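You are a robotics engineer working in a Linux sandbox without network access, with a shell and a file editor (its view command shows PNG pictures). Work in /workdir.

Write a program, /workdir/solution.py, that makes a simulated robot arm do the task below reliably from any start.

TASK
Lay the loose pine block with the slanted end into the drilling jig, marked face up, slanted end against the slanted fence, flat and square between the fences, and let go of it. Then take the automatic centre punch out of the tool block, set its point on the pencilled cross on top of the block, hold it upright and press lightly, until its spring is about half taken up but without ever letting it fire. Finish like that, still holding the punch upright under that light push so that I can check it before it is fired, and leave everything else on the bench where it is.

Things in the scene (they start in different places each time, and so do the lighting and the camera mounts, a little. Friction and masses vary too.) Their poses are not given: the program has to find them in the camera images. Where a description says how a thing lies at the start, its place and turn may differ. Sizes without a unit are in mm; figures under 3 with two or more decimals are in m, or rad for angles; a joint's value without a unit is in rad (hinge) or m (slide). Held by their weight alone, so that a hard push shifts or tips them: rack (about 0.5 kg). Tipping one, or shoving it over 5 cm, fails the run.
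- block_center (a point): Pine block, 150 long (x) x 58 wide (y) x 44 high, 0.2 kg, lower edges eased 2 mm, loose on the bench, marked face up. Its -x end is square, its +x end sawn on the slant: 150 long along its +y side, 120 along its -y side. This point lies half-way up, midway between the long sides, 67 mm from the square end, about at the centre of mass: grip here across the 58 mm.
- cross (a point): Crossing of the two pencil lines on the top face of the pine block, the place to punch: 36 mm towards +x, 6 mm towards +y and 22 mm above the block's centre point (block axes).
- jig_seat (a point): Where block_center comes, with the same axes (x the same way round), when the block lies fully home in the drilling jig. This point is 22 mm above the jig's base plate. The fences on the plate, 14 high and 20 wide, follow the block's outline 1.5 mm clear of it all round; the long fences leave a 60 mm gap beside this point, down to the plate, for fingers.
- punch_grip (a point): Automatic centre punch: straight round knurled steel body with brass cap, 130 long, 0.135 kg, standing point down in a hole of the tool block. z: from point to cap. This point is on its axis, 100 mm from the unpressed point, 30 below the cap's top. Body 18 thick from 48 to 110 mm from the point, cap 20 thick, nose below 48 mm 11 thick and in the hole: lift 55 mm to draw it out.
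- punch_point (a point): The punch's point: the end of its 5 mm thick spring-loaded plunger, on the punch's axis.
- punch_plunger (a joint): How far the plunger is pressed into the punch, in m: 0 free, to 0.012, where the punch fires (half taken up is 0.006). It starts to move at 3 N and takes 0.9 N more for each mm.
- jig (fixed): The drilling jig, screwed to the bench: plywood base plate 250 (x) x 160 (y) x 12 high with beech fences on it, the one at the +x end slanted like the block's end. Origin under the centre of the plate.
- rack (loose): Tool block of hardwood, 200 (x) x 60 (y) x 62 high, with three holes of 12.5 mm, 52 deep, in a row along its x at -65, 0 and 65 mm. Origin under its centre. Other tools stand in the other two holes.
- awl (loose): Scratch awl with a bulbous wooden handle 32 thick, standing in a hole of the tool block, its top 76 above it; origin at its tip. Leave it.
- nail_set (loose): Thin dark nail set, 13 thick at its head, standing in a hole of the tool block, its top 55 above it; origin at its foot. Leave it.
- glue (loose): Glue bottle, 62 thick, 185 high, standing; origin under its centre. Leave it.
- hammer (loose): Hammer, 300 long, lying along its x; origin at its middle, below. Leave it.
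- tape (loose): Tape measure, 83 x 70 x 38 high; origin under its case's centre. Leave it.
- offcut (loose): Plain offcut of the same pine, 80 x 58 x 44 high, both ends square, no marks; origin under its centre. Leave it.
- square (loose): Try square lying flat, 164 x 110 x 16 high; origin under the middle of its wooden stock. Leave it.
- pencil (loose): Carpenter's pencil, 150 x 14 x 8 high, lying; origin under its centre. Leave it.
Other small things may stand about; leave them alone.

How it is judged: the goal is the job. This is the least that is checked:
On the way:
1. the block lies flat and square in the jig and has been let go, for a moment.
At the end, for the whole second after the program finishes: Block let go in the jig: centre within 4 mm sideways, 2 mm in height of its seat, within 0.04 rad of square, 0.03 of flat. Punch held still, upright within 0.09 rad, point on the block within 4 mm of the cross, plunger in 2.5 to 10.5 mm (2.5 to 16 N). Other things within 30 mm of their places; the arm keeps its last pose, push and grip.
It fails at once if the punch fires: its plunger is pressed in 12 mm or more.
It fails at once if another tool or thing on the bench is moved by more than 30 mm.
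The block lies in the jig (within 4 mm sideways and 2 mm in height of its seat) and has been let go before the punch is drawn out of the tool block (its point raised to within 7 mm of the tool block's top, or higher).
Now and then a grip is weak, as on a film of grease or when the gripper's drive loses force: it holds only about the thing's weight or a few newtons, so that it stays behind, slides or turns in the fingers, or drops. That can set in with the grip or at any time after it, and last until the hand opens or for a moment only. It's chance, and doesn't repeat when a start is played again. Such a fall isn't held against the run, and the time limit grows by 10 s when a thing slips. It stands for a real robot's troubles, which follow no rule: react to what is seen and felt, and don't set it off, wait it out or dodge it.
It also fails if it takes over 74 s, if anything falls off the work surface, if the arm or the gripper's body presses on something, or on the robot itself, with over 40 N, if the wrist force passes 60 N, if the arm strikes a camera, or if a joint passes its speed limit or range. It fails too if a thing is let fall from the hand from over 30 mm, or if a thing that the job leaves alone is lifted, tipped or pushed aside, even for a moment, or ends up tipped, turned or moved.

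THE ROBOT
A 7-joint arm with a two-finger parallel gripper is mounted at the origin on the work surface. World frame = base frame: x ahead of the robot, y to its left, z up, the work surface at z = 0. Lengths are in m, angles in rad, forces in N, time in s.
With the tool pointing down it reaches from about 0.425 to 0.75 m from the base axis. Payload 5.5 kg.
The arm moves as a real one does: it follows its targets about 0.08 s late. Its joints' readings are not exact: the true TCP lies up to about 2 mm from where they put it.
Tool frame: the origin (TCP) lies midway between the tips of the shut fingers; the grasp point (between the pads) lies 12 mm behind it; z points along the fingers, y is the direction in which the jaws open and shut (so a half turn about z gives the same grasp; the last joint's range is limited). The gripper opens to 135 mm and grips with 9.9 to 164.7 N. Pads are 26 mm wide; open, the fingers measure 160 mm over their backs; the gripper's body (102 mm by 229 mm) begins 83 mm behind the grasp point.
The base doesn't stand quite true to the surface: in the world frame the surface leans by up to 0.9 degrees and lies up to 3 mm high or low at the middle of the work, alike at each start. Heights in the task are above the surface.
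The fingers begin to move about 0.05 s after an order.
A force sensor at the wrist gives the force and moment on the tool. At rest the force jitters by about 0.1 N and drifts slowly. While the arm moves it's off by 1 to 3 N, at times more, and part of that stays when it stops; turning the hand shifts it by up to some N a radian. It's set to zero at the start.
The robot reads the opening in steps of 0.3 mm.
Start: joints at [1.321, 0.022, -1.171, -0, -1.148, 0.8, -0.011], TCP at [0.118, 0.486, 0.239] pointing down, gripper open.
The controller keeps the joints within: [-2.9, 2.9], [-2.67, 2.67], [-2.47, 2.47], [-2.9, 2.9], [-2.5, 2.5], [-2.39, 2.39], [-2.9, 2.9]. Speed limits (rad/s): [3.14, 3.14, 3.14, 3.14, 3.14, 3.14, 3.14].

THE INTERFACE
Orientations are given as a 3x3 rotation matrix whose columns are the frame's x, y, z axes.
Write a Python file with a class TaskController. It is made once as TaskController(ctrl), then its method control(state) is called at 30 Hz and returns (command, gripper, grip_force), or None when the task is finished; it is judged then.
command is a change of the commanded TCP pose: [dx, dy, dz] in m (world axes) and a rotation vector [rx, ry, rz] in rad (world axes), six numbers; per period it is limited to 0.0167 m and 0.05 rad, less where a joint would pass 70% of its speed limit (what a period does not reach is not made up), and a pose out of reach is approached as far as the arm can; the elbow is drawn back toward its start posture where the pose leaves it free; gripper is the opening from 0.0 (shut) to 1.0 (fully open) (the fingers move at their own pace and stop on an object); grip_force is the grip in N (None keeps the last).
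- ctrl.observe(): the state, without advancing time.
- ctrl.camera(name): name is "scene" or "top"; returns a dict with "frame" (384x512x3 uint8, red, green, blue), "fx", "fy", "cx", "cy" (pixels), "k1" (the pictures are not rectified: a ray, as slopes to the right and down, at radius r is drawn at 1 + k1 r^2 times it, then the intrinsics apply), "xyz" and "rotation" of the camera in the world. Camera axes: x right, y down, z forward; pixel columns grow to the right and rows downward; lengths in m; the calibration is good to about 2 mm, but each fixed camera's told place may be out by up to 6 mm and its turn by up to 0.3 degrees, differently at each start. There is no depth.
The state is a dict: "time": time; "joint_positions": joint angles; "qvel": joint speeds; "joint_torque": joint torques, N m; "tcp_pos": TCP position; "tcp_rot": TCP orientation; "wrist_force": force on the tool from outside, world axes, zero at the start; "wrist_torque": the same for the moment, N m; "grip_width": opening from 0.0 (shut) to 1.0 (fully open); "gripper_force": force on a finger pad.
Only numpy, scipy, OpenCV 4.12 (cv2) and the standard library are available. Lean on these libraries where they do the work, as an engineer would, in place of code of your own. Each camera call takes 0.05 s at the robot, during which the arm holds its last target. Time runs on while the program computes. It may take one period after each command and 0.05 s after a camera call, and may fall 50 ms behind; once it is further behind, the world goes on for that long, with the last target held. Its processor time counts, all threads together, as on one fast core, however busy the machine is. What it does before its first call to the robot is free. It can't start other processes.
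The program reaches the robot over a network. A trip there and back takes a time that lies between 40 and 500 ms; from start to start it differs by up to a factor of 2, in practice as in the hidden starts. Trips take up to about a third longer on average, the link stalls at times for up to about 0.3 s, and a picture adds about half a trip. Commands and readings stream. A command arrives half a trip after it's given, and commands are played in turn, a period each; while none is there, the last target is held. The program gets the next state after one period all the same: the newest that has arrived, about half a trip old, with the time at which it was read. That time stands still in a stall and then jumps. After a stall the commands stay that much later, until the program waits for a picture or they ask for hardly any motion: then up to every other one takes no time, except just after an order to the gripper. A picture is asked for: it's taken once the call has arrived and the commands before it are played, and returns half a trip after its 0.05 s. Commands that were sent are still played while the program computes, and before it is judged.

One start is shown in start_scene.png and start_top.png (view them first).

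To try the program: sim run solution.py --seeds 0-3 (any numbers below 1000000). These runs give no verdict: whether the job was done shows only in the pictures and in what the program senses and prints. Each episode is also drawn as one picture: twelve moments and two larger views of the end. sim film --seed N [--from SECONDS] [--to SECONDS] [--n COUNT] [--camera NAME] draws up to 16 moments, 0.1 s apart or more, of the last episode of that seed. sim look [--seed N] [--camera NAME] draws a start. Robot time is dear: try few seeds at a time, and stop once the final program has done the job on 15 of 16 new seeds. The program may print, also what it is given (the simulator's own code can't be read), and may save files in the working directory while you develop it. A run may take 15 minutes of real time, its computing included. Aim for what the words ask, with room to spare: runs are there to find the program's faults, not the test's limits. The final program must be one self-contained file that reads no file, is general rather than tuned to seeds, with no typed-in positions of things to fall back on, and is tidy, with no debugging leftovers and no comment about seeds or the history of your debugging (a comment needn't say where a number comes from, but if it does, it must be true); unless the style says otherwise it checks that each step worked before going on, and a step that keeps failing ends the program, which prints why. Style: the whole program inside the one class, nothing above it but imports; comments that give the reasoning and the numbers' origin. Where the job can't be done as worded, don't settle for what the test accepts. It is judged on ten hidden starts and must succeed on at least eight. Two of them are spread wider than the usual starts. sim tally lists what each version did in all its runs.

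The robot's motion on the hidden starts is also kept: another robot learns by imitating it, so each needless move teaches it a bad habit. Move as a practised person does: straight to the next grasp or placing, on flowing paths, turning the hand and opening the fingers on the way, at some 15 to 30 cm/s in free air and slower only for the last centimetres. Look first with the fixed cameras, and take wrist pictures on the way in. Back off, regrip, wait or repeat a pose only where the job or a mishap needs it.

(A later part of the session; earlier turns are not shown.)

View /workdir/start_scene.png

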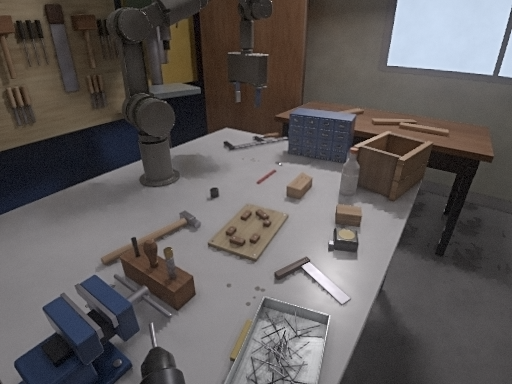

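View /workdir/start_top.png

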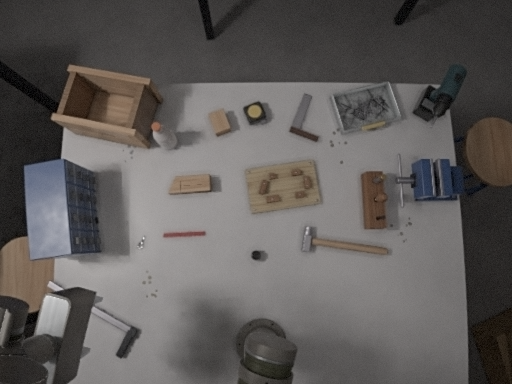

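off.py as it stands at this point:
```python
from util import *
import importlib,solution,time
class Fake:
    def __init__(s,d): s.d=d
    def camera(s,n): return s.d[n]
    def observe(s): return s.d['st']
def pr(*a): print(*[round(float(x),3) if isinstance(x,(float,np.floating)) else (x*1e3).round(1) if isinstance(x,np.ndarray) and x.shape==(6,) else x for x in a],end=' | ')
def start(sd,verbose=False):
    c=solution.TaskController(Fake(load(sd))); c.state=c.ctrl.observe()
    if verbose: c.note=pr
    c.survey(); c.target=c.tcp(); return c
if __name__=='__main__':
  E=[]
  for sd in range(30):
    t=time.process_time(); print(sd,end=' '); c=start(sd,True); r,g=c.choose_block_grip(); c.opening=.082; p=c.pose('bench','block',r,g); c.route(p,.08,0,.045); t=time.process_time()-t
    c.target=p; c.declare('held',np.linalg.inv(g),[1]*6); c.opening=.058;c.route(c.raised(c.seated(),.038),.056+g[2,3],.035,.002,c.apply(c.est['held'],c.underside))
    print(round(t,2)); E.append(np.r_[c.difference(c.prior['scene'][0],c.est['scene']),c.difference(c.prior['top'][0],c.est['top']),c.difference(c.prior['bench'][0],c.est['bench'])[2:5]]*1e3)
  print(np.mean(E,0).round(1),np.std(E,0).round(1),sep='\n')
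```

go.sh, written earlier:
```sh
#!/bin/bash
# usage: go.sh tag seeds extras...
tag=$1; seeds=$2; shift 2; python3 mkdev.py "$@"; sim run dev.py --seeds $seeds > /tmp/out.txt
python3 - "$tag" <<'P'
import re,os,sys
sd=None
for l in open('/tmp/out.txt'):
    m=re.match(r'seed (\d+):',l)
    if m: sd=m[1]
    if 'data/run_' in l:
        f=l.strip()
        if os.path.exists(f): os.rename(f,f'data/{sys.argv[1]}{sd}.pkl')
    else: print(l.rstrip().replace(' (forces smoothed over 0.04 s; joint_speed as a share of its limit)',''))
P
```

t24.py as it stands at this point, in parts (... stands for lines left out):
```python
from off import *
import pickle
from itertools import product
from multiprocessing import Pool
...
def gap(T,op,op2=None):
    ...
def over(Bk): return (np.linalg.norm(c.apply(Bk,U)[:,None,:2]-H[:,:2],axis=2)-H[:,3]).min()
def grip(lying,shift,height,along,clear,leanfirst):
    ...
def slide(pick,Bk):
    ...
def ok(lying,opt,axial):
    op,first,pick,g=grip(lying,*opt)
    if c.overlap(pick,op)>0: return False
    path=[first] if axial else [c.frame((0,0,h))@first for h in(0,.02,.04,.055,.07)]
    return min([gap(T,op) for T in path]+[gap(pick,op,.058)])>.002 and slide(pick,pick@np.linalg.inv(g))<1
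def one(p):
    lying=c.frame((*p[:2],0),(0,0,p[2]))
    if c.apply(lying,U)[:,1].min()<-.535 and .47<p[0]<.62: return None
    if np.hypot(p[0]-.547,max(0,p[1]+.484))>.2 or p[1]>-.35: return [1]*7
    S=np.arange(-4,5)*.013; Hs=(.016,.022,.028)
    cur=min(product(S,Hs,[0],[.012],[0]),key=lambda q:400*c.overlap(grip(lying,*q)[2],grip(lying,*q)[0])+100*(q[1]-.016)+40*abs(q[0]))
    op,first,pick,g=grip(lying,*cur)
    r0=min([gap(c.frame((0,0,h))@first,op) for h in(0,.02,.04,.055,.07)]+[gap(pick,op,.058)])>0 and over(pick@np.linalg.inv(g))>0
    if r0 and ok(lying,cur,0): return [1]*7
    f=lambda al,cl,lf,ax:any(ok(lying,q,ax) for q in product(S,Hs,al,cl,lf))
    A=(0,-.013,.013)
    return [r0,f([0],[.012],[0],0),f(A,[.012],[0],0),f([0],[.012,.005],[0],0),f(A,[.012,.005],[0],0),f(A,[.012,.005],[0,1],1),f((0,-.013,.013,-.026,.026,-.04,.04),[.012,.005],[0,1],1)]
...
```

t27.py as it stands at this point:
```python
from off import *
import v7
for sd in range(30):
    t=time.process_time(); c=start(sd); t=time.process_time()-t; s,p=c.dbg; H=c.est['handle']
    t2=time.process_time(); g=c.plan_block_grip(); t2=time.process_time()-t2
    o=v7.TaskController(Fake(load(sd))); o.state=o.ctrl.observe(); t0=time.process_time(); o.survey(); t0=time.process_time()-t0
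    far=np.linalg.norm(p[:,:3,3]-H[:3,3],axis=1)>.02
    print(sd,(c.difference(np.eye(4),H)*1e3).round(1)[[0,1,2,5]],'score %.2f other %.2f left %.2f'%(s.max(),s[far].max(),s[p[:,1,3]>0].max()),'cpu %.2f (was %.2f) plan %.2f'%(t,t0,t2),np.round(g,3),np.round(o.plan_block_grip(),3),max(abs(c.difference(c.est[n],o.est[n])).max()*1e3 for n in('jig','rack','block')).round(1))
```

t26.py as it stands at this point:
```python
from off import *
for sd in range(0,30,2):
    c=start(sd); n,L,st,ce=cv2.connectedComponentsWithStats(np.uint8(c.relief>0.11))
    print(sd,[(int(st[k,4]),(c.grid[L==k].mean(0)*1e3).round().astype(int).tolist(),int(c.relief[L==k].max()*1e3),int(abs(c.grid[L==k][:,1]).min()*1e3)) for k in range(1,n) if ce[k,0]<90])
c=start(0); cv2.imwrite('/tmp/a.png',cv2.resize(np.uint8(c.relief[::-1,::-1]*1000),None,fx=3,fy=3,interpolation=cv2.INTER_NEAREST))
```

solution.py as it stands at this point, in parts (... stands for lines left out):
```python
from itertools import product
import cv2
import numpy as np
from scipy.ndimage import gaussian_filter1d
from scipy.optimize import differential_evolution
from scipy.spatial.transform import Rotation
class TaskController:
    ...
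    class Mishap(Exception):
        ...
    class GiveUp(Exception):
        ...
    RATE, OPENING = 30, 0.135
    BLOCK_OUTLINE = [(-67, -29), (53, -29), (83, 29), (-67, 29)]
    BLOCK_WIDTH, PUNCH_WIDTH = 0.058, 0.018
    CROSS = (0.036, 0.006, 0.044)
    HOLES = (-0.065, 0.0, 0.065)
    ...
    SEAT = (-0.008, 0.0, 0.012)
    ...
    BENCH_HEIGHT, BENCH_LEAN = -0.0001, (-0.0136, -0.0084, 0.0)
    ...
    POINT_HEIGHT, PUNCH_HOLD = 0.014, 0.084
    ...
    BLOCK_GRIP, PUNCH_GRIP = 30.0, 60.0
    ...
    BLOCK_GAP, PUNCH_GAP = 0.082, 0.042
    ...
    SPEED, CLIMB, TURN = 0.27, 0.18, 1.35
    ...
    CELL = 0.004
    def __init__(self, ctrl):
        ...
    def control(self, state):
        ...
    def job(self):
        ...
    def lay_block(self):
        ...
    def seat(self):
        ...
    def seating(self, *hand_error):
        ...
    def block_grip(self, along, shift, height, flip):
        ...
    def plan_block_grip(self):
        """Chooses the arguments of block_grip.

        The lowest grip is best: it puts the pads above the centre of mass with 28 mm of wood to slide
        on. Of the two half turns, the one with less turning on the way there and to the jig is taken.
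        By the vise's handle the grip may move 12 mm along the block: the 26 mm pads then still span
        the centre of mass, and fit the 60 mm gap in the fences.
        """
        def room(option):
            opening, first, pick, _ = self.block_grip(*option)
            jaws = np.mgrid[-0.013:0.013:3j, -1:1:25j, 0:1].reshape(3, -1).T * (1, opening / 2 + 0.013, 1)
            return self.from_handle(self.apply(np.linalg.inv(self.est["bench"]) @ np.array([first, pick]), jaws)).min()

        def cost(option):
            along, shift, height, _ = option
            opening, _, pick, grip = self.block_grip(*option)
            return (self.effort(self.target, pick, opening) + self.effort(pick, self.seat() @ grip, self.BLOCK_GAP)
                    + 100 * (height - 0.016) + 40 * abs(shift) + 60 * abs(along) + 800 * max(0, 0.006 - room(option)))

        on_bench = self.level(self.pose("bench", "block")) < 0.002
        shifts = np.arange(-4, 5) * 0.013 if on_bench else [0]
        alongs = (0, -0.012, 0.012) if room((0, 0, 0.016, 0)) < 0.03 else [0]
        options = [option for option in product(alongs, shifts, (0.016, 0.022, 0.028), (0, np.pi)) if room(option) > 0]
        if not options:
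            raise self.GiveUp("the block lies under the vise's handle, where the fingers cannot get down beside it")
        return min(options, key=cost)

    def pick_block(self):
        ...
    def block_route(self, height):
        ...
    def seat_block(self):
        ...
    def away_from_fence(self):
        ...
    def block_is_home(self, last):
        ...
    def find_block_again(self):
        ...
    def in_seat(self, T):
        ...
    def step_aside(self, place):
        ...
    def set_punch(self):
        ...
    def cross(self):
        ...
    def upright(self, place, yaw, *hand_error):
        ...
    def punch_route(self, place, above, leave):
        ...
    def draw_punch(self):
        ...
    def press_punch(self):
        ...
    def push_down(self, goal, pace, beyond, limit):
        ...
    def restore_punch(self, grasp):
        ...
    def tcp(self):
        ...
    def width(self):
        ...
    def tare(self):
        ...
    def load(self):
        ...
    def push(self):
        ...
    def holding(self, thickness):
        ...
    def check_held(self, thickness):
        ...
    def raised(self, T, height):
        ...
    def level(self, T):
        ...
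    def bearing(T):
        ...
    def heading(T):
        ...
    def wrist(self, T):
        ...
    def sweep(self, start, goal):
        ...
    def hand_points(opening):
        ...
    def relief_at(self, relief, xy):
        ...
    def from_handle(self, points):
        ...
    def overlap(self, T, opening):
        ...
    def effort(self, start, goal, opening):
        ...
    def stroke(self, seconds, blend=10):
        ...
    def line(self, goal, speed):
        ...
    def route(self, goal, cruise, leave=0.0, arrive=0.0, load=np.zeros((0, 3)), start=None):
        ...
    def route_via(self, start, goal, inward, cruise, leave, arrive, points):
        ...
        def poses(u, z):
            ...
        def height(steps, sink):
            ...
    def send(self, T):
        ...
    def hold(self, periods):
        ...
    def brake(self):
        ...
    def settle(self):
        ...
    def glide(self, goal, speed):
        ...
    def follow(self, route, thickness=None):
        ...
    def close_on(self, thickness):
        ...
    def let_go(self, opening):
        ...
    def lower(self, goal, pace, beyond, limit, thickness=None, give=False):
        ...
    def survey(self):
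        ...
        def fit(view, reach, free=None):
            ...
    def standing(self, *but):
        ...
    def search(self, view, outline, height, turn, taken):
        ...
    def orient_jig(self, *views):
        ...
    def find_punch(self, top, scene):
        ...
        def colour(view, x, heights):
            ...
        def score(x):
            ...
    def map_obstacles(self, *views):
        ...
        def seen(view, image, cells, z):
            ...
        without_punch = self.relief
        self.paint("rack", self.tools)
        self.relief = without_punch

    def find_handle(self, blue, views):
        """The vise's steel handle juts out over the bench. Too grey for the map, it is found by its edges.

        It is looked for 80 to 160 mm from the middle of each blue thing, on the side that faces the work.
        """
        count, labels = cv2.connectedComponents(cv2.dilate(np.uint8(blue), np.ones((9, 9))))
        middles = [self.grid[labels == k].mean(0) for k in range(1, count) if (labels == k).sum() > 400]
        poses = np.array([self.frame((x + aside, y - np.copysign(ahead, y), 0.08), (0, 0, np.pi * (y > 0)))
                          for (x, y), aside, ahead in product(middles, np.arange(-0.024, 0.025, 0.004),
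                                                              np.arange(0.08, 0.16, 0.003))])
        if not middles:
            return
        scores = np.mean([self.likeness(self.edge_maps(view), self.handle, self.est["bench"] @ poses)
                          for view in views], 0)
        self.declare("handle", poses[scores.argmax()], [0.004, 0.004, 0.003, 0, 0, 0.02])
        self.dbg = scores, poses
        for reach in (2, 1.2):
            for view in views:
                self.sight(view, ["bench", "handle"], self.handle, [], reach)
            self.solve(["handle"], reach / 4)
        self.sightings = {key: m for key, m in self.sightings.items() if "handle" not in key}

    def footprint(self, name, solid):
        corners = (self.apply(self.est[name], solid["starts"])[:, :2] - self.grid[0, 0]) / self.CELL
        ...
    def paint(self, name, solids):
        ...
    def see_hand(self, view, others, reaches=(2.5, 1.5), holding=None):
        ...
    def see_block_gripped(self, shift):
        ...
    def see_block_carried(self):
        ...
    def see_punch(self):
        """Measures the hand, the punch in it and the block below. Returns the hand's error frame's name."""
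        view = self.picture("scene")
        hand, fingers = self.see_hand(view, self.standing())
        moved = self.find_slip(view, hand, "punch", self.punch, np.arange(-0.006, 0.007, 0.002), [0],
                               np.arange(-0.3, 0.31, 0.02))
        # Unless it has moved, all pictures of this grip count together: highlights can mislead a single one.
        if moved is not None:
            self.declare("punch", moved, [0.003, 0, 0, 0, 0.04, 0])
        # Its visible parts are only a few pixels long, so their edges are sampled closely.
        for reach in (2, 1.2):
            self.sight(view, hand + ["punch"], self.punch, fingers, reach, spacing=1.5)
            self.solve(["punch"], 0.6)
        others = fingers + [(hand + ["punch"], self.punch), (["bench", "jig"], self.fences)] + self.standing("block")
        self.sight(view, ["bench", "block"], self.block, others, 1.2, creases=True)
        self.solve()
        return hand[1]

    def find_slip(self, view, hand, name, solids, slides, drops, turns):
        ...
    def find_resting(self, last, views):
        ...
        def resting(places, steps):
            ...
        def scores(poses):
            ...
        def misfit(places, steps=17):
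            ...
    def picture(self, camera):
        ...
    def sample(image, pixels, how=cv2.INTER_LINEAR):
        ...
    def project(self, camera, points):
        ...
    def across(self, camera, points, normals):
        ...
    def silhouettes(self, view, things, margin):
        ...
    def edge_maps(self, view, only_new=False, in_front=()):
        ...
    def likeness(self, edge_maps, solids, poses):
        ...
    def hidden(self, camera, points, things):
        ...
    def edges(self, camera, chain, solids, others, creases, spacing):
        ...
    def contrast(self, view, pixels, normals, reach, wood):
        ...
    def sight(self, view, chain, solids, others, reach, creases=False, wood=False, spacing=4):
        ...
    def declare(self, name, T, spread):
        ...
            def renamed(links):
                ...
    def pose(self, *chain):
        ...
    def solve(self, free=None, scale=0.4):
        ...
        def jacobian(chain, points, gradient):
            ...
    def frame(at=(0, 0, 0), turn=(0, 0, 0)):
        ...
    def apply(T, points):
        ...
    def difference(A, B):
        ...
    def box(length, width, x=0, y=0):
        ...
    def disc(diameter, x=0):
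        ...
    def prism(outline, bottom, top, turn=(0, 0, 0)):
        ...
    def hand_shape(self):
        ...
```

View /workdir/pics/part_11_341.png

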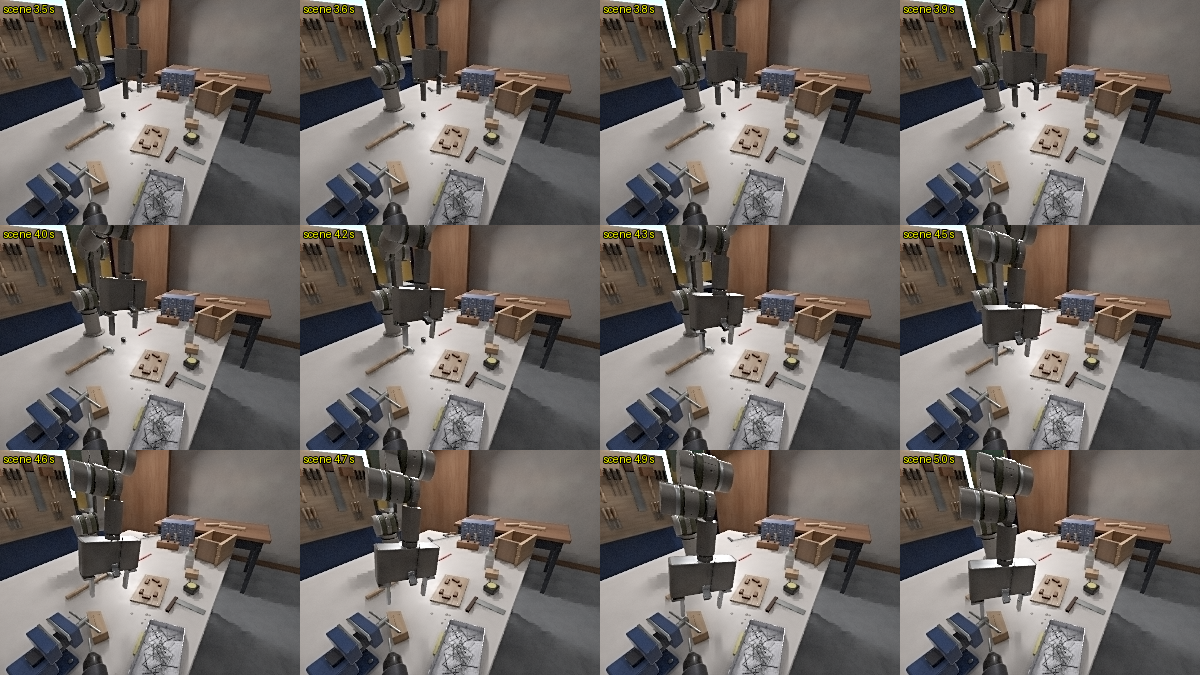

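```bash
cd /workdir && ls -t pics | grep 341; sim film --seed 341 --from 5 --to 9 --n 6 --camera scene; sim film --help 2>&1 | head -20
```

```text
part_11_341.png
look_341.png
part_6_341.png
film_94_341.png
picture: /workdir/pics/part_12_341.png
usage: sim film [-h] [--seed SEED] [--from START] [--to STOP] [--n N]
                [--camera CAMERA]

options:
  -h, --help       show this help message and exit
  --seed SEED
  --from START
  --to STOP
  --n N
  --camera CAMERA
```

View /workdir/pics/film_94_341.png

View /workdir/pics/part_12_341.png

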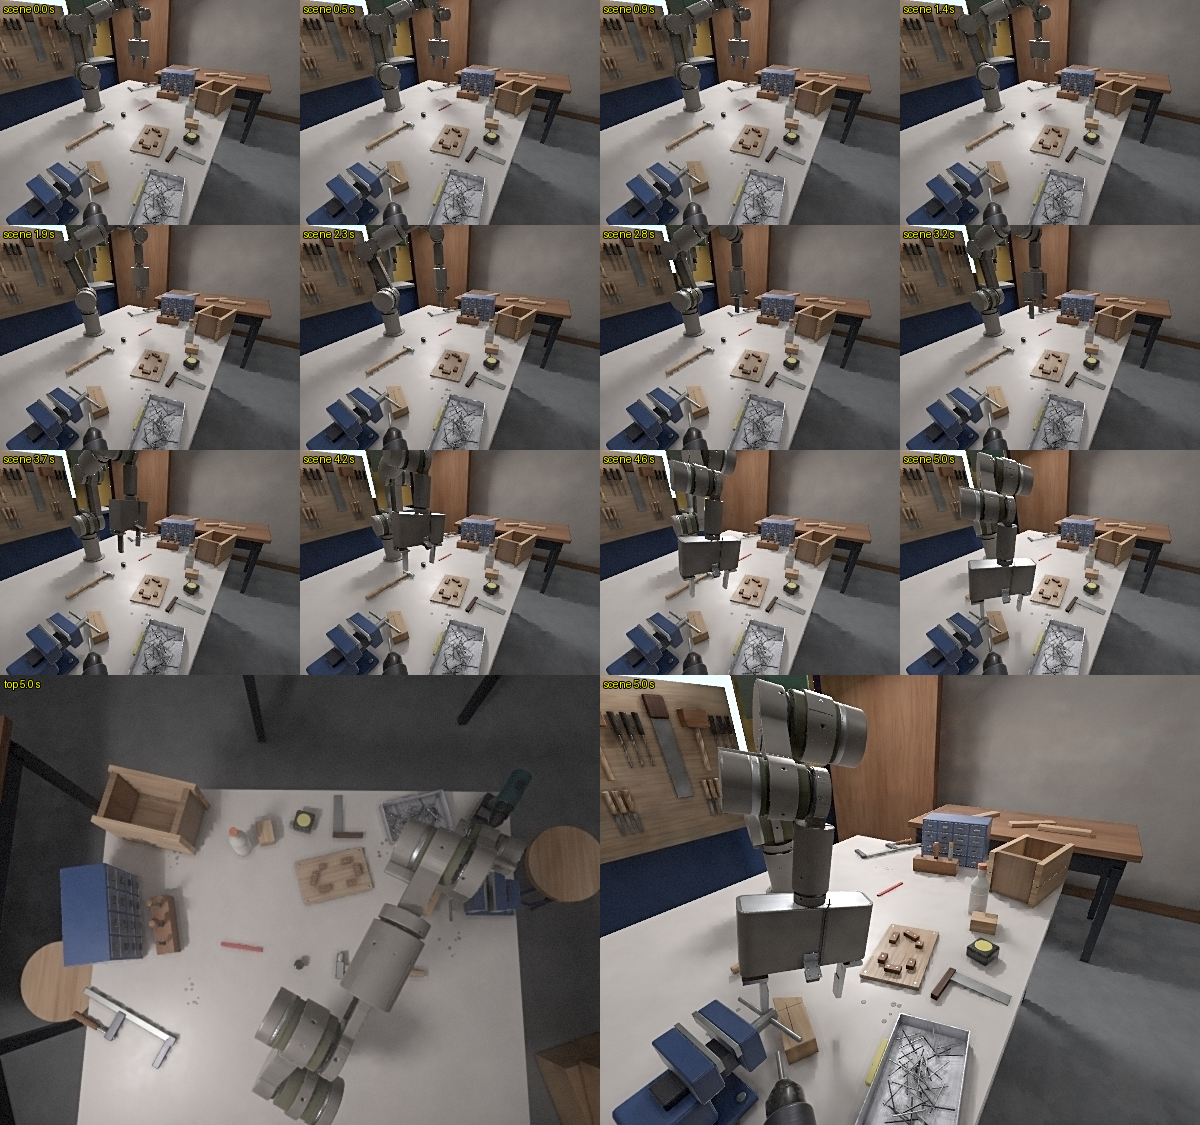

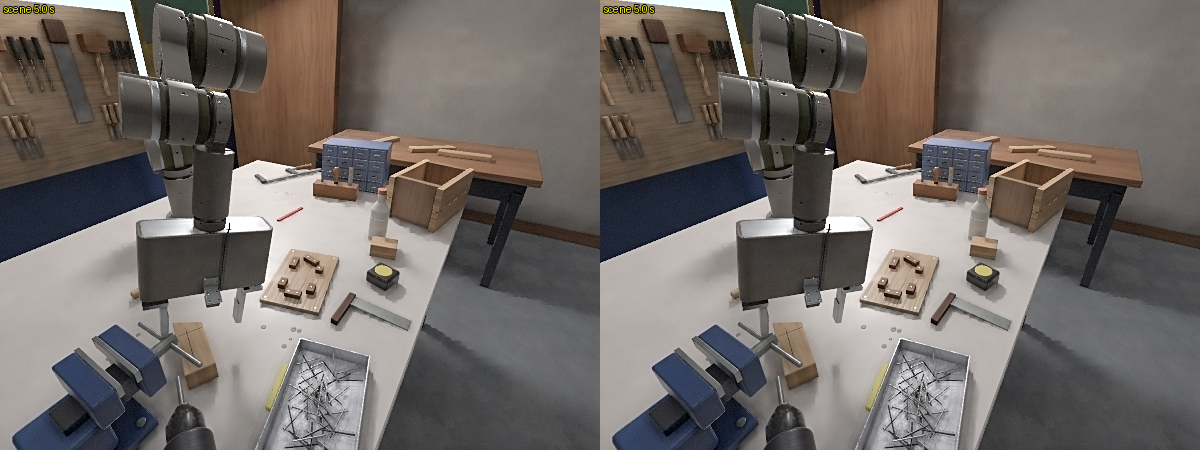

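```bash
cd /workdir && cat > t30.py <<'E'
exec(open('t24.py').read().split("def one(p)")[0])
H0=H.copy()
c.est['handle']=c.frame((.547,-.484,.08))
jaws0=np.mgrid[-0.013:0.013:3j, -1:1:25j, 0:1].reshape(3, -1).T
def room(lying,opt):
    op,first,pick,g=grip(lying,*opt)
    return c.from_handle(c.apply(np.array([first,pick]),jaws0*(1,op/2+.013,1))).min(),c.overlap(pick,op)
def one(p):
    global H
    lying=c.frame((*p[:2],0),(0,0,p[2]))
    if c.apply(lying,U)[:,1].min()<-.535 and .47<p[0]<.62: return None
    if np.hypot(p[0]-.547,max(0,p[1]+.484))>.2 or p[1]>-.35: return [1]*8
    S=np.arange(-4,5)*.013; Hs=(.016,.022,.028)
    cur=min(product(S,Hs,[0],[.012],[0]),key=lambda q:400*c.overlap(grip(lying,*q)[2],grip(lying,*q)[0])+100*(q[1]-.016)+40*abs(q[0]))
    op,first,pick,g=grip(lying,*cur); H=H0[H0[:,3]>.01]
    r0=min([gap(c.frame((0,0,h))@first,op) for h in(0,.02,.04,.055,.07)]+[gap(pick,op,.058)])>0 and over(pick@np.linalg.inv(g))>0
    H=H0
    def f(sh,al,cl,hs=Hs):
        for q in product(sh,hs,al,cl,[0]):
            r,o=room(lying,q)
            if r>0.001 and o<.02: return True
        return False
    A=(0,-.012,.012); F=(-.024,.024,-.036,.036)
    b=f(S,A,[.012]); b7=b or f(S,A,[.007])
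    return [r0,b,b7,b or f([0],F,[.012],Hs[1:]),b or f(S,F,[.012],Hs[1:]),b7 or f([0],F,[.012,.007],Hs[1:]),b7 or f(S,F,[.012,.007],Hs[1:]),b or f(S,A,[.005])]
with Pool(4) as p: R=p.map(one,P,chunksize=20)
R=np.array([r for r in R if r is not None],float)
print(dict(zip(('v21 spindle only','new','clear7','far0','farS','far0+7','farS+7','clear5'),(50*(1-R.mean(0))).round(2).tolist())))
E
OMP_NUM_THREADS=1 python3 t30.py
```

```text
{'v21 spindle only': 1.44, 'new': 1.32, 'clear7': 1.16, 'far0': 0.89, 'farS': 0.62, 'far0+7': 0.79, 'farS+7': 0.54, 'clear5': 1.09}
```

```bash
cd /workdir && python3 - <<'E'
s=open('solution.py').read()
def rep(a,b):
    global s
    assert s.count(a)==1,(s.count(a),a); s=s.replace(a,b)
a=s.index('        By the vise\'s handle the grip may move'); b=s.index('        if not options:')
s=s[:a]+'''        Near the vise's handle the grip may move along the block. Up to 12 mm the 26 mm pads still span
        the centre of mass and fit the gap in the fences; further out, the jaws would twist the block in
        drawing it over, and the fingers must stay above the fences.
        """
        def room(along, shift, height, flip):
            opening, first, pick, _ = self.block_grip(along, shift, height, flip)
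            jaws = np.mgrid[-0.013:0.013:3j, -1:1:25j, 0:1].reshape(3, -1).T * (1, opening / 2 + 0.013, 1)
            return self.from_handle(self.apply(np.linalg.inv(self.est["bench"]) @ np.array([first, pick]), jaws)).min()

        def cost(option):
            along, shift, height, _ = option
            opening, _, pick, grip = self.block_grip(*option)
            return (self.effort(self.target, pick, opening) + self.effort(pick, self.seat() @ grip, self.BLOCK_GAP)
                    + 100 * (height - 0.016 + abs(along)) + 40 * abs(shift) + 800 * max(0, 0.006 - room(*option)))

        on_bench = self.level(self.pose("bench", "block")) < 0.002
        shifts, flips = np.arange(-4, 5) * 0.013 if on_bench else [0], (0, np.pi)
        options = [*product([0], shifts, (0.016, 0.022, 0.028), flips)]
        if room(0, 0, 0.016, 0) < 0.03:
            options += product((-0.012, 0.012), shifts, (0.016, 0.022, 0.028), flips)
            options += product((-0.036, -0.024, 0.024, 0.036), [0], (0.022, 0.028), flips)
            options = [option for option in options if room(*option) > 0]
'''+s[b:]
a=s.index('        poses = np.array([self.frame((x + aside'); b=s.index('        for reach in (2, 1.2):\n            for view in views:')
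s=s[:a]+'''        if not middles:
            return
        steps = np.arange(-0.024, 0.025, 0.004), np.arange(0.08, 0.16, 0.003)
        poses = np.array([self.frame((x + aside, y - np.copysign(ahead, y), 0.08), (0, 0, np.pi * (y > 0)))
                          for (x, y), aside, ahead in product(middles, *steps)])
        scores = sum(self.likeness(self.edge_maps(view), self.handle, self.est["bench"] @ poses) for view in views)
        self.dbg = scores/2, poses
        # The handle scores over 0.5 in each view, the cabinet's drawers under 0.4.
        if scores.max() < 0.45 * len(views):
            return
        self.declare("handle", poses[scores.argmax()], [0.004, 0.004, 0.003, 0, 0, 0.02])
'''+s[b:]
open('solution.py','w').write(s)
s=open('t27.py').read().replace("g=c.plan_block_grip();","g=plan(c);").replace("import v7","import v7\ndef plan(c):\n    try: return c.plan_block_grip()\n    except c.GiveUp: return [9]")
open('t27.py','w').write(s)
E
OMP_NUM_THREADS=1 python3 t27.py
```

```text
0 [ 545.  -486.8   78.2   -5.6] score 0.58 other 0.45 left 0.35 cpu 0.51 (was 0.44) plan 0.02 [0.    0.    0.016 0.   ] [0.    0.016 0.   ] 0.0
1 [ 548.4 -482.1   77.5   -3.4] score 0.58 other 0.47 left 0.36 cpu 0.48 (was 0.47) plan 0.02 [0.    0.    0.016 3.142] [0.    0.016 3.142] 0.0
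2 [ 551.8 -484.8   78.8   -2.2] score 0.56 other 0.48 left 0.33 cpu 0.50 (was 0.44) plan 0.02 [0.    0.    0.016 3.142] [0.    0.016 3.142] 0.0
3 [ 544.5 -480.8   78.4    0.6] score 0.57 other 0.45 left 0.34 cpu 0.53 (was 0.47) plan 0.02 [0.    0.    0.016 3.142] [0.    0.016 3.142] 0.0
4 [ 548.2 -484.6   79.     0. ] score 0.61 other 0.51 left 0.39 cpu 0.47 (was 0.43) plan 0.02 [ 0.    -0.013  0.022  3.142] [-0.013  0.022  3.142] 0.2
5 [ 548.1 -484.8   79.1    2.2] score 0.61 other 0.47 left 0.37 cpu 0.43 (was 0.40) plan 0.02 [0.    0.    0.016 3.142] [0.    0.016 3.142] 0.0
6 [ 551.2 -484.3   79.8   -1.8] score 0.56 other 0.49 left 0.36 cpu 0.45 (was 0.45) plan 0.02 [0.    0.    0.016 3.142] [0.    0.016 3.142] 0.0
7 [ 544.4 -482.4   78.8   -1.7] score 0.57 other 0.46 left 0.31 cpu 0.49 (was 0.43) plan 0.02 [0.    0.    0.016 0.   ] [0.    0.016 0.   ] 0.0
8 [ 552.3 -484.2   83.4   -1.4] score 0.58 other 0.52 left 0.33 cpu 0.46 (was 0.45) plan 0.02 [9] [0.039 0.016 3.142] 0.0
9 [ 549.6 -485.2   77.3    5. ] score 0.54 other 0.41 left 0.39 cpu 0.49 (was 0.44) plan 0.02 [0.    0.    0.016 0.   ] [0.    0.016 0.   ] 0.0
10 [ 544.3 -483.5   75.5   -2.9] score 0.56 other 0.43 left 0.31 cpu 0.50 (was 0.46) plan 0.02 [0.    0.    0.022 3.142] [0.    0.022 3.142] 0.0
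11 [ 552.5 -484.6   80.8   -2. ] score 0.59 other 0.49 left 0.40 cpu 0.50 (was 0.46) plan 0.02 [0.    0.    0.016 3.142] [0.    0.016 3.142] 0.0
12 [ 552.2 -484.3   82.9   14.4] score 0.59 other 0.52 left 0.34 cpu 0.52 (was 0.43) plan 0.02 [0.    0.039 0.016 0.   ] [0.039 0.016 0.   ] 0.0
13 [ 546.7 -484.5   78.5    1.9] score 0.59 other 0.48 left 0.34 cpu 0.48 (was 0.47) plan 0.02 [0.    0.    0.016 3.142] [0.    0.016 3.142] 0.0
14 [ 546.7 -480.9   76.2    0.7] score 0.57 other 0.49 left 0.33 cpu 0.51 (was 0.46) plan 0.02 [0.    0.    0.016 3.142] [0.    0.016 3.142] 0.0
Traceback (most recent call last):
  File "/workdir/t27.py", line 7, in <module>
    t=time.process_time(); c=start(sd); t=time.process_time()-t; s,p=c.dbg; H=c.est['handle']
                                                                              ~~~~~^^^^^^^^^^
KeyError: 'handle'
```

```bash
cd /workdir && cat > t31.py <<'E'
from off import *
ims=[]
for sd in range(30):
    c=start(sd); s,p=c.dbg; V=[c.picture(n) for n in('top','scene')]; R=p[p[:,1,3]<0]
    each=[c.likeness(c.edge_maps(v),c.handle,c.est['bench']@p) for v in V]
    print(sd,'handle' in c.est,'best',p[s.argmax(),:2,3].round(3),s.max().round(2),[e[s.argmax()].round(2) for e in each],'left',s[p[:,1,3]>0].max().round(2),'range',R[:,0,3].min().round(3),R[:,0,3].max().round(3),R[:,1,3].min().round(3),R[:,1,3].max().round(3),len(p))
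E
OMP_NUM_THREADS=1 python3 t31.py | sed 's/np.float64//g'
```

```text
0 True best [ 0.546 -0.487] 0.58 [np.float32(0.55), np.float32(0.6)] left 0.35 range 0.522 0.57 -0.529 -0.451 702
1 True best [ 0.55  -0.484] 0.58 [np.float32(0.5), np.float32(0.66)] left 0.36 range 0.526 0.574 -0.523 -0.445 702
2 True best [ 0.552 -0.483] 0.56 [np.float32(0.61), np.float32(0.51)] left 0.33 range 0.528 0.576 -0.525 -0.447 702
3 True best [ 0.546 -0.483] 0.57 [np.float32(0.49), np.float32(0.65)] left 0.34 range 0.522 0.57 -0.525 -0.447 702
4 True best [ 0.551 -0.486] 0.61 [np.float32(0.53), np.float32(0.69)] left 0.39 range 0.527 0.575 -0.528 -0.45 702
5 True best [ 0.55  -0.486] 0.61 [np.float32(0.55), np.float32(0.66)] left 0.37 range 0.526 0.574 -0.525 -0.447 702
6 True best [ 0.551 -0.485] 0.56 [np.float32(0.45), np.float32(0.67)] left 0.36 range 0.531 0.579 -0.53 -0.452 702
7 True best [ 0.542 -0.482] 0.57 [np.float32(0.51), np.float32(0.62)] left 0.31 range 0.522 0.57 -0.524 -0.446 702
8 True best [ 0.548 -0.484] 0.58 [np.float32(0.51), np.float32(0.65)] left 0.33 range 0.528 0.576 -0.529 -0.451 702
9 True best [ 0.552 -0.486] 0.54 [np.float32(0.48), np.float32(0.6)] left 0.39 range 0.52 0.568 -0.549 -0.471 702
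10 True best [ 0.546 -0.484] 0.56 [np.float32(0.53), np.float32(0.58)] left 0.31 range 0.522 0.57 -0.526 -0.448 702
11 True best [ 0.552 -0.484] 0.59 [np.float32(0.53), np.float32(0.66)] left 0.4 range 0.528 0.576 -0.526 -0.448 702
12 True best [ 0.551 -0.484] 0.59 [np.float32(0.62), np.float32(0.55)] left 0.34 range 0.511 0.589 -0.596 -0.406 1053
13 True best [ 0.548 -0.484] 0.59 [np.float32(0.56), np.float32(0.62)] left 0.34 range 0.528 0.576 -0.526 -0.448 702
14 True best [ 0.551 -0.483] 0.57 [np.float32(0.51), np.float32(0.63)] left 0.33 range 0.527 0.575 -0.525 -0.447 702
15 False best [ 0.544 -0.586] 0.4 [np.float32(0.28), np.float32(0.53)] left 0.4 range 0.53 0.592 -0.592 -0.396 1053
16 True best [ 0.55  -0.487] 0.61 [np.float32(0.59), np.float32(0.63)] left 0.37 range 0.526 0.574 -0.529 -0.451 702
17 True best [ 0.545 -0.481] 0.55 [np.float32(0.54), np.float32(0.56)] left 0.31 range 0.525 0.573 -0.52 -0.442 702
18 True best [ 0.551 -0.487] 0.62 [np.float32(0.57), np.float32(0.67)] left 0.33 range 0.531 0.579 -0.532 -0.454 702
19 True best [ 0.548 -0.48 ] 0.59 [np.float32(0.57), np.float32(0.61)] left 0.37 range 0.528 0.576 -0.525 -0.447 702
20 True best [ 0.546 -0.484] 0.56 [np.float32(0.48), np.float32(0.65)] left 0.39 range 0.526 0.574 -0.532 -0.454 702
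21 True best [ 0.546 -0.484] 0.56 [np.float32(0.44), np.float32(0.68)] left 0.35 range 0.522 0.57 -0.526 -0.448 702
22 True best [ 0.546 -0.483] 0.55 [np.float32(0.45), np.float32(0.64)] left 0.32 range 0.518 0.566 -0.522 -0.444 702
23 True best [ 0.546 -0.488] 0.58 [np.float32(0.52), np.float32(0.63)] left 0.33 range 0.526 0.574 -0.53 -0.452 702
24 True best [ 0.545 -0.478] 0.58 [np.float32(0.54), np.float32(0.63)] left 0.33 range 0.525 0.573 -0.52 -0.442 702
25 False best [ 0.56  -0.498] 0.43 [np.float32(0.41), np.float32(0.44)] left 0.34 range 0.524 0.574 -0.573 -0.394 1053
26 True best [ 0.55  -0.482] 0.58 [np.float32(0.5), np.float32(0.67)] left 0.39 range 0.526 0.574 -0.524 -0.446 702
27 True best [ 0.551 -0.486] 0.6 [np.float32(0.52), np.float32(0.67)] left 0.34 range 0.527 0.575 -0.525 -0.447 702
28 True best [ 0.55  -0.482] 0.58 [np.float32(0.56), np.float32(0.59)] left 0.32 range 0.522 0.57 -0.551 -0.473 702
29 True best [ 0.552 -0.488] 0.57 [np.float32(0.51), np.float32(0.64)] left 0.33 range 0.532 0.58 -0.53 -0.452 702
```

```bash
cd /workdir && python3 - <<'E'
s=open('solution.py').read()
def rep(a,b):
    global s
    assert s.count(a)==1,(s.count(a),a); s=s.replace(a,b)
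rep('''cv2.dilate(np.uint8(blue), np.ones((9, 9))))
        middles = [self.grid[labels == k].mean(0) for k in range(1, count) if (labels == k).sum() > 400]
''','''cv2.dilate(np.uint8(blue), np.ones((17, 17))))
        middles = [self.grid[labels == k].mean(0) for k in range(1, count) if blue[labels == k].sum() > 150]
''')
rep("np.arange(0.08, 0.16, 0.003)","np.arange(0.07, 0.18, 0.003)")
rep("80 to 160 mm","70 to 180 mm")
rep("# The handle scores over 0.5 in each view, the cabinet's drawers under 0.4.","# The handle scores about 0.58 a view, the cabinet's drawers up to 0.4.")
rep('''if "handle" not in key}
''','''if "handle" not in key}
        # The jaw behind it, 130 mm wide and 152 high, can shine so much that its blue is missed.
        self.paint("handle", [self.prism(self.box(130, 40, 0, -65), -80, 72)])
''')
open('solution.py','w').write(s)
E
OMP_NUM_THREADS=1 python3 t31.py | sed 's/np.float..//g' | cut -c1-120
cat > t32.py <<'E'
from off import *
ims=[]
for sd in (0,15,25):
    c=start(sd); J=c.prism(c.box(130, 40, 0, -65), -80, 72); row=[]
    for cam in('top','scene'):
        v=c.picture(cam); p=c.project(cam,c.apply(c.est['bench'],(.547,-.53,.089))); r=45 if cam=='top' else 75; k=250/r
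        M=np.array([[k,0,-k*(p[0]-r)],[0,k,-k*(p[1]-r)]],float)
        im=cv2.warpAffine(np.clip(v['rgb'][...,::-1]*190/v['white'],0,255).astype(np.uint8),M,(500,500),flags=cv2.INTER_CUBIC)
        f=lambda q:np.int32(np.c_[c.project(cam,c.apply(c.pose('bench','handle'),q)),np.ones(len(q))]@M.T)
        for S,n in((J,12),(c.handle[0],32),(c.handle[1],32)):
            for a,b in zip(f(S['starts'][:n]),f(S['ends'][:n])): cv2.line(im,tuple(a),tuple(b),(0,0,255),1)
        row.append(im)
    ims.append(np.vstack(row))
cv2.imwrite('/tmp/a.png',np.hstack(ims))
E
python3 t32.py
```

View /tmp/a.png

```text
0 True best [ 0.545 -0.487] 0.58 [(0.56), (0.59)] left 0.34 range 0.521 0.569 -0.541 -0.433 962
1 True best [ 0.548 -0.483] 0.59 [(0.52), (0.65)] left 0.36 range 0.524 0.572 -0.534 -0.426 962
2 True best [ 0.551 -0.485] 0.56 [(0.58), (0.55)] left 0.33 range 0.527 0.575 -0.536 -0.428 962
3 True best [ 0.546 -0.482] 0.58 [(0.49), (0.66)] left 0.34 range 0.522 0.57 -0.536 -0.428 962
4 True best [ 0.548 -0.485] 0.63 [(0.56), (0.69)] left 0.39 range 0.524 0.572 -0.539 -0.431 962
5 True best [ 0.549 -0.486] 0.61 [(0.56), (0.66)] left 0.37 range 0.525 0.573 -0.537 -0.429 962
6 True best [ 0.549 -0.483] 0.55 [(0.43), (0.67)] left 0.36 range 0.529 0.577 -0.54 -0.432 962
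7 True best [ 0.541 -0.482] 0.56 [(0.51), (0.61)] left 0.32 range 0.521 0.569 -0.536 -0.428 962
8 True best [ 0.551 -0.487] 0.58 [(0.54), (0.63)] left 0.33 range 0.527 0.575 -0.541 -0.433 962
9 True best [ 0.55  -0.485] 0.54 [(0.48), (0.6)] left 0.38 range 0.518 0.566 -0.56 -0.452 962
10 True best [ 0.545 -0.483] 0.56 [(0.54), (0.58)] left 0.31 range 0.521 0.569 -0.537 -0.429 962
11 True best [ 0.55  -0.483] 0.58 [(0.52), (0.64)] left 0.4 range 0.526 0.574 -0.537 -0.429 962
12 True best [ 0.548 -0.483] 0.58 [(0.59), (0.57)] left 0.34 range 0.524 0.572 -0.54 -0.432 962
13 True best [ 0.552 -0.487] 0.56 [(0.52), (0.61)] left 0.34 range 0.528 0.576 -0.538 -0.43 962
14 True best [ 0.55  -0.482] 0.58 [(0.54), (0.63)] left 0.33 range 0.526 0.574 -0.536 -0.428 962
15 True best [ 0.551 -0.488] 0.61 [(0.57), (0.66)] left 0.4 range 0.531 0.579 -0.542 -0.434 962
16 True best [ 0.549 -0.486] 0.62 [(0.58), (0.67)] left 0.37 range 0.525 0.573 -0.54 -0.432 962
17 True best [ 0.548 -0.481] 0.55 [(0.54), (0.57)] left 0.31 range 0.524 0.572 -0.532 -0.424 962
18 True best [ 0.549 -0.487] 0.61 [(0.57), (0.65)] left 0.32 range 0.529 0.577 -0.541 -0.433 962
19 True best [ 0.548 -0.482] 0.6 [(0.59), (0.62)] left 0.37 range 0.528 0.576 -0.536 -0.428 962
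20 True best [ 0.549 -0.486] 0.58 [(0.5), (0.66)] left 0.39 range 0.525 0.573 -0.543 -0.435 962
21 True best [ 0.545 -0.484] 0.57 [(0.45), (0.69)] left 0.35 range 0.521 0.569 -0.538 -0.43 962
22 True best [ 0.545 -0.483] 0.55 [(0.45), (0.65)] left 0.32 range 0.517 0.565 -0.534 -0.426 962
23 True best [ 0.549 -0.488] 0.58 [(0.52), (0.64)] left 0.33 range 0.525 0.573 -0.542 -0.434 962
24 True best [ 0.548 -0.478] 0.57 [(0.53), (0.61)] left 0.35 range 0.524 0.572 -0.532 -0.424 962
25 True best [ 0.549 -0.487] 0.58 [(0.53), (0.63)] left 0.34 range 0.525 0.573 -0.541 -0.433 962
26 True best [ 0.548 -0.481] 0.59 [(0.51), (0.66)] left 0.39 range 0.524 0.572 -0.535 -0.427 962
27 True best [ 0.55  -0.485] 0.6 [(0.52), (0.67)] left 0.34 range 0.526 0.574 -0.536 -0.428 962
28 True best [ 0.549 -0.482] 0.58 [(0.56), (0.6)] left 0.32 range 0.521 0.569 -0.56 -0.452 962
29 True best [ 0.551 -0.488] 0.58 [(0.51), (0.65)] left 0.33 range 0.531 0.579 -0.542 -0.434 962
```

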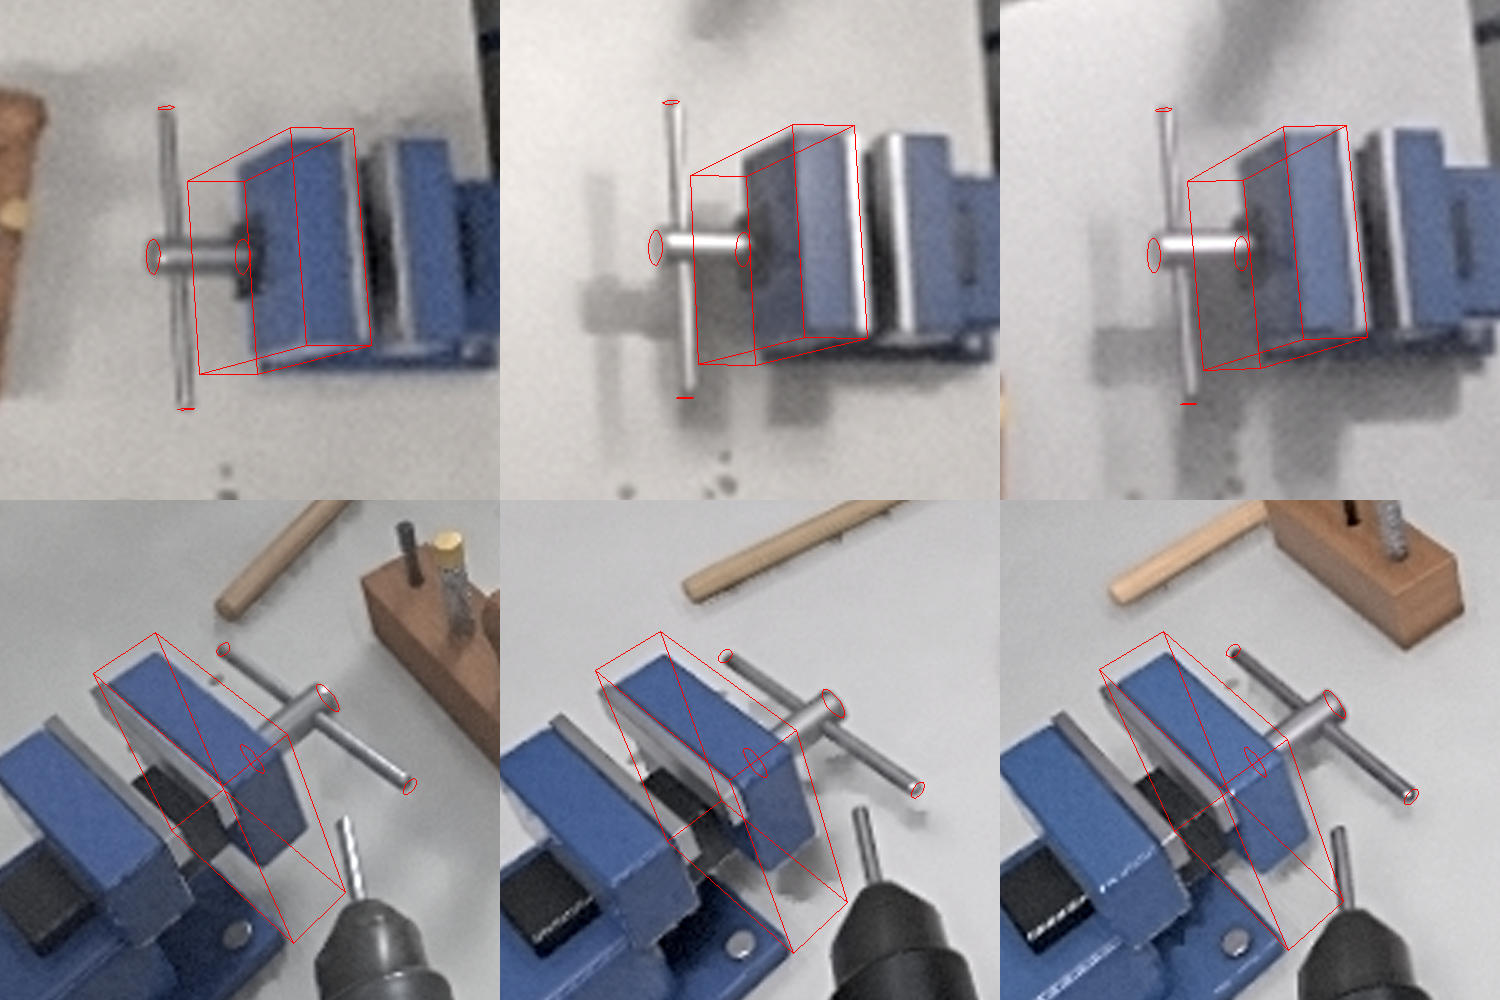

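```bash
cd /workdir && sed -i 's/self.box(130, 40, 0, -65), -80, 72)/self.box(126, 40, 0, -67), -80, 64)/; s/The jaw behind it, 130 mm wide and 152 high, can/The jaw behind it, about 126 mm wide and 144 high, can/; /self.dbg/d' solution.py && sed -i 's/c.box(130, 40, 0, -65), -80, 72/c.box(126, 40, 0, -67), -80, 64/; s/(0,15,25)/(0,25)/' t32.py && python3 t32.py && cp /tmp/a.png /tmp/b.png && ./go.sh k 1191,1126,1068,1089
```

View /tmp/b.png

```text
seed 1191: ran (25.22 s, 0.83 s of it while the program computed)
  peaks: {'wrist_N': 24.21, 'joint_speed': 0.24}
  printed:
    0.29 grip 0 0.0 0.016 3.1416 overlap 0.0 0.0 at [ 0.54 -0.41]
    5.81 closed 0.0578 29.984
    8.88 carried [-3.17  0.01 -0.53 -0.98  4.11  0.07] [ 0.16 -0.    0.61 -0.    5.52  0.  ]
    11.12 lower True 0.0007 [ 0.04 -3.17 -2.05  0.07 -1.4   0.15] [-0.4   2.45  7.88] 2.2s
    Block: in the jig
    14.32 closed 0.0178 59.9892
    Punch: the grip is weak
    17.11 lower False 0.0048 [-0.34  0.14  3.1   1.13 -1.85 -1.15] [-0.14 -0.16  3.81] 2.4s
    18.02 closed 0.0184 6.4391
    21.23 punch [-0.    3.24 21.33] tip x 0.0033 push -1.4417
    23.38 lower True 0.0043 [-0.54  0.22  5.78  0.26 -1.51 -0.57] [ 1.64 -0.01  7.07] 2.2s
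    23.80 punch [ 0.43 -0.35 -8.66] tip x 0.0035 push 8.846
    Punch: held 0.6 mm from the cross, leaning 0.007 rad, at 8.8 N (plunger in 6.5 mm)
seed 1126: ran (20.55 s, 0.88 s of it while the program computed)
  peaks: {'wrist_N': 13.54, 'joint_speed': 0.51}
  printed:
    0.25 grip 0 -0.013 0.016 0 overlap 0.0 0.0 at [ 0.56 -0.41]
    5.93 closed 0.0578 29.9973
    9.02 carried [ 0.44  0.07  0.57 -0.76  1.96 -0.54] [-0.27  0.   -1.14 -0.   -7.96 -0.  ]
    11.44 lower True 0.0 [-0.08  0.09 -0.26  0.05 -1.59 -0.04] [-0.64  0.07  3.35] 2.4s
    Block: in the jig
    14.24 closed 0.0178 60.0246
    17.18 punch [ 1.14  1.59 20.58] tip x 0.0006 push -1.0493
    18.77 lower True 0.0054 [-0.37  0.16  3.16  0.35 -1.9   0.44] [ 0.26 -0.78  7.09] 1.6s
    19.13 punch [ 0.52 -0.39 -5.04] tip x 0.0006 push 8.3581
    Punch: held 0.7 mm from the cross, leaning 0.002 rad, at 8.4 N (plunger in 6.0 mm)
seed 1068: ran (21.3 s, 0.94 s of it while the program computed)
  peaks: {'wrist_N': 18.64, 'joint_speed': 0.38}
  printed:
    0.25 grip 0 0.0 0.016 0 overlap 0.0 0.0 at [ 0.45 -0.44]
    5.80 closed 0.0578 29.9688
    9.02 carried [-1.01  0.12  0.47 -0.54  4.8  -0.72] [-0.13  0.   -0.17 -0.    1.29  0.  ]
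    11.09 lower True 0.0 [ 0.05  0.36 -1.96  0.84 -1.22  1.34] [-0.85  1.27  4.54] 2.1s
    Block: in the jig
    14.82 closed 0.0184 14.0112
    18.07 punch [-2.38  2.2  21.34] tip x -0.0014 push -1.7225
    19.53 lower True 0.0042 [ 0.36 -0.17  3.46  0.61 -1.99 -0.62] [-0.01  0.05  7.39] 1.5s
    19.88 punch [ 0.12 -0.19 -5.67] tip x -0.0016 push 7.8915
    Punch: held 0.2 mm from the cross, leaning 0.002 rad, at 7.9 N (plunger in 5.4 mm)
seed 1089: ran (29.55 s, 1.08 s of it while the program computed)
  peaks: {'wrist_N': 41.33, 'joint_speed': 0.53}
  printed:
    0.23 grip 0.036 0 0.028 0 overlap 0.025 0.025 at [ 0.46 -0.45]
    5.91 closed 0.0585 4.2125
    10.07 carried [-3.69  0.23 -0.44 -1.35 -4.38 -0.25] [ -0.5    0.     1.01  -0.   -11.83  -0.  ]
    10.91 lower True 0.0 [  0.03   0.19 -16.8   -0.26  -1.62   0.15] [-0.73  0.89  8.74] 0.8s
    Block: it has landed on a fence (14 mm high); shifting it
    12.04 lower True 0.0006 [ -0.52  -1.29 -16.24   2.74  -3.1   -0.09] [-2.09  1.11 14.42] 0.6s
    Block: it has landed on a fence (14 mm high); shifting it
    13.24 lower True 0.0005 [ -0.37  -1.39 -15.31   3.12  -2.83  -0.14] [ 0.61 -1.47 11.15] 0.7s
    Block: it has landed on a fence (14 mm high); shifting it
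    15.94 lower True 0.0073 [-3.64  1.43 -3.32  2.21 -2.98  0.06] [-10.73   1.36  22.8 ] 2.2s
    Block: it did not come down cleanly on the plate
    16.61 resting 1 0.5175 [-16.2  -12.33  12.2   -7.2   -8.56   6.64] level 0.026 cpu 0.1127
    18.98 resting 2 0.5504 [ 3.98  6.87 -1.76 -7.17 -8.58  0.88] level 0.012 cpu 0.1424
    Block: in the jig
    22.65 closed 0.0178 62.5035
    26.03 punch [ 2.28 -0.44 19.66] tip x -0.0029 push -2.2661
    27.80 lower True 0.0066 [-0.33 -0.08  4.7   0.71 -2.74  0.11] [0.44 0.36 7.34] 1.8s
    28.15 punch [ 1.32 -0.51 -6.13] tip x -0.0031 push 9.0415
    Punch: held 1.4 mm from the cross, leaning 0.002 rad, at 9.0 N (plunger in 6.7 mm)
seed 1068 drawn, picture: /workdir/pics/film_98_1068.png
seed 1089 drawn, picture: /workdir/pics/film_98_1089.png
seed 1126 drawn, picture: /workdir/pics/film_98_1126.png
seed 1191 drawn, picture: /workdir/pics/film_98_1191.png
4 run
```

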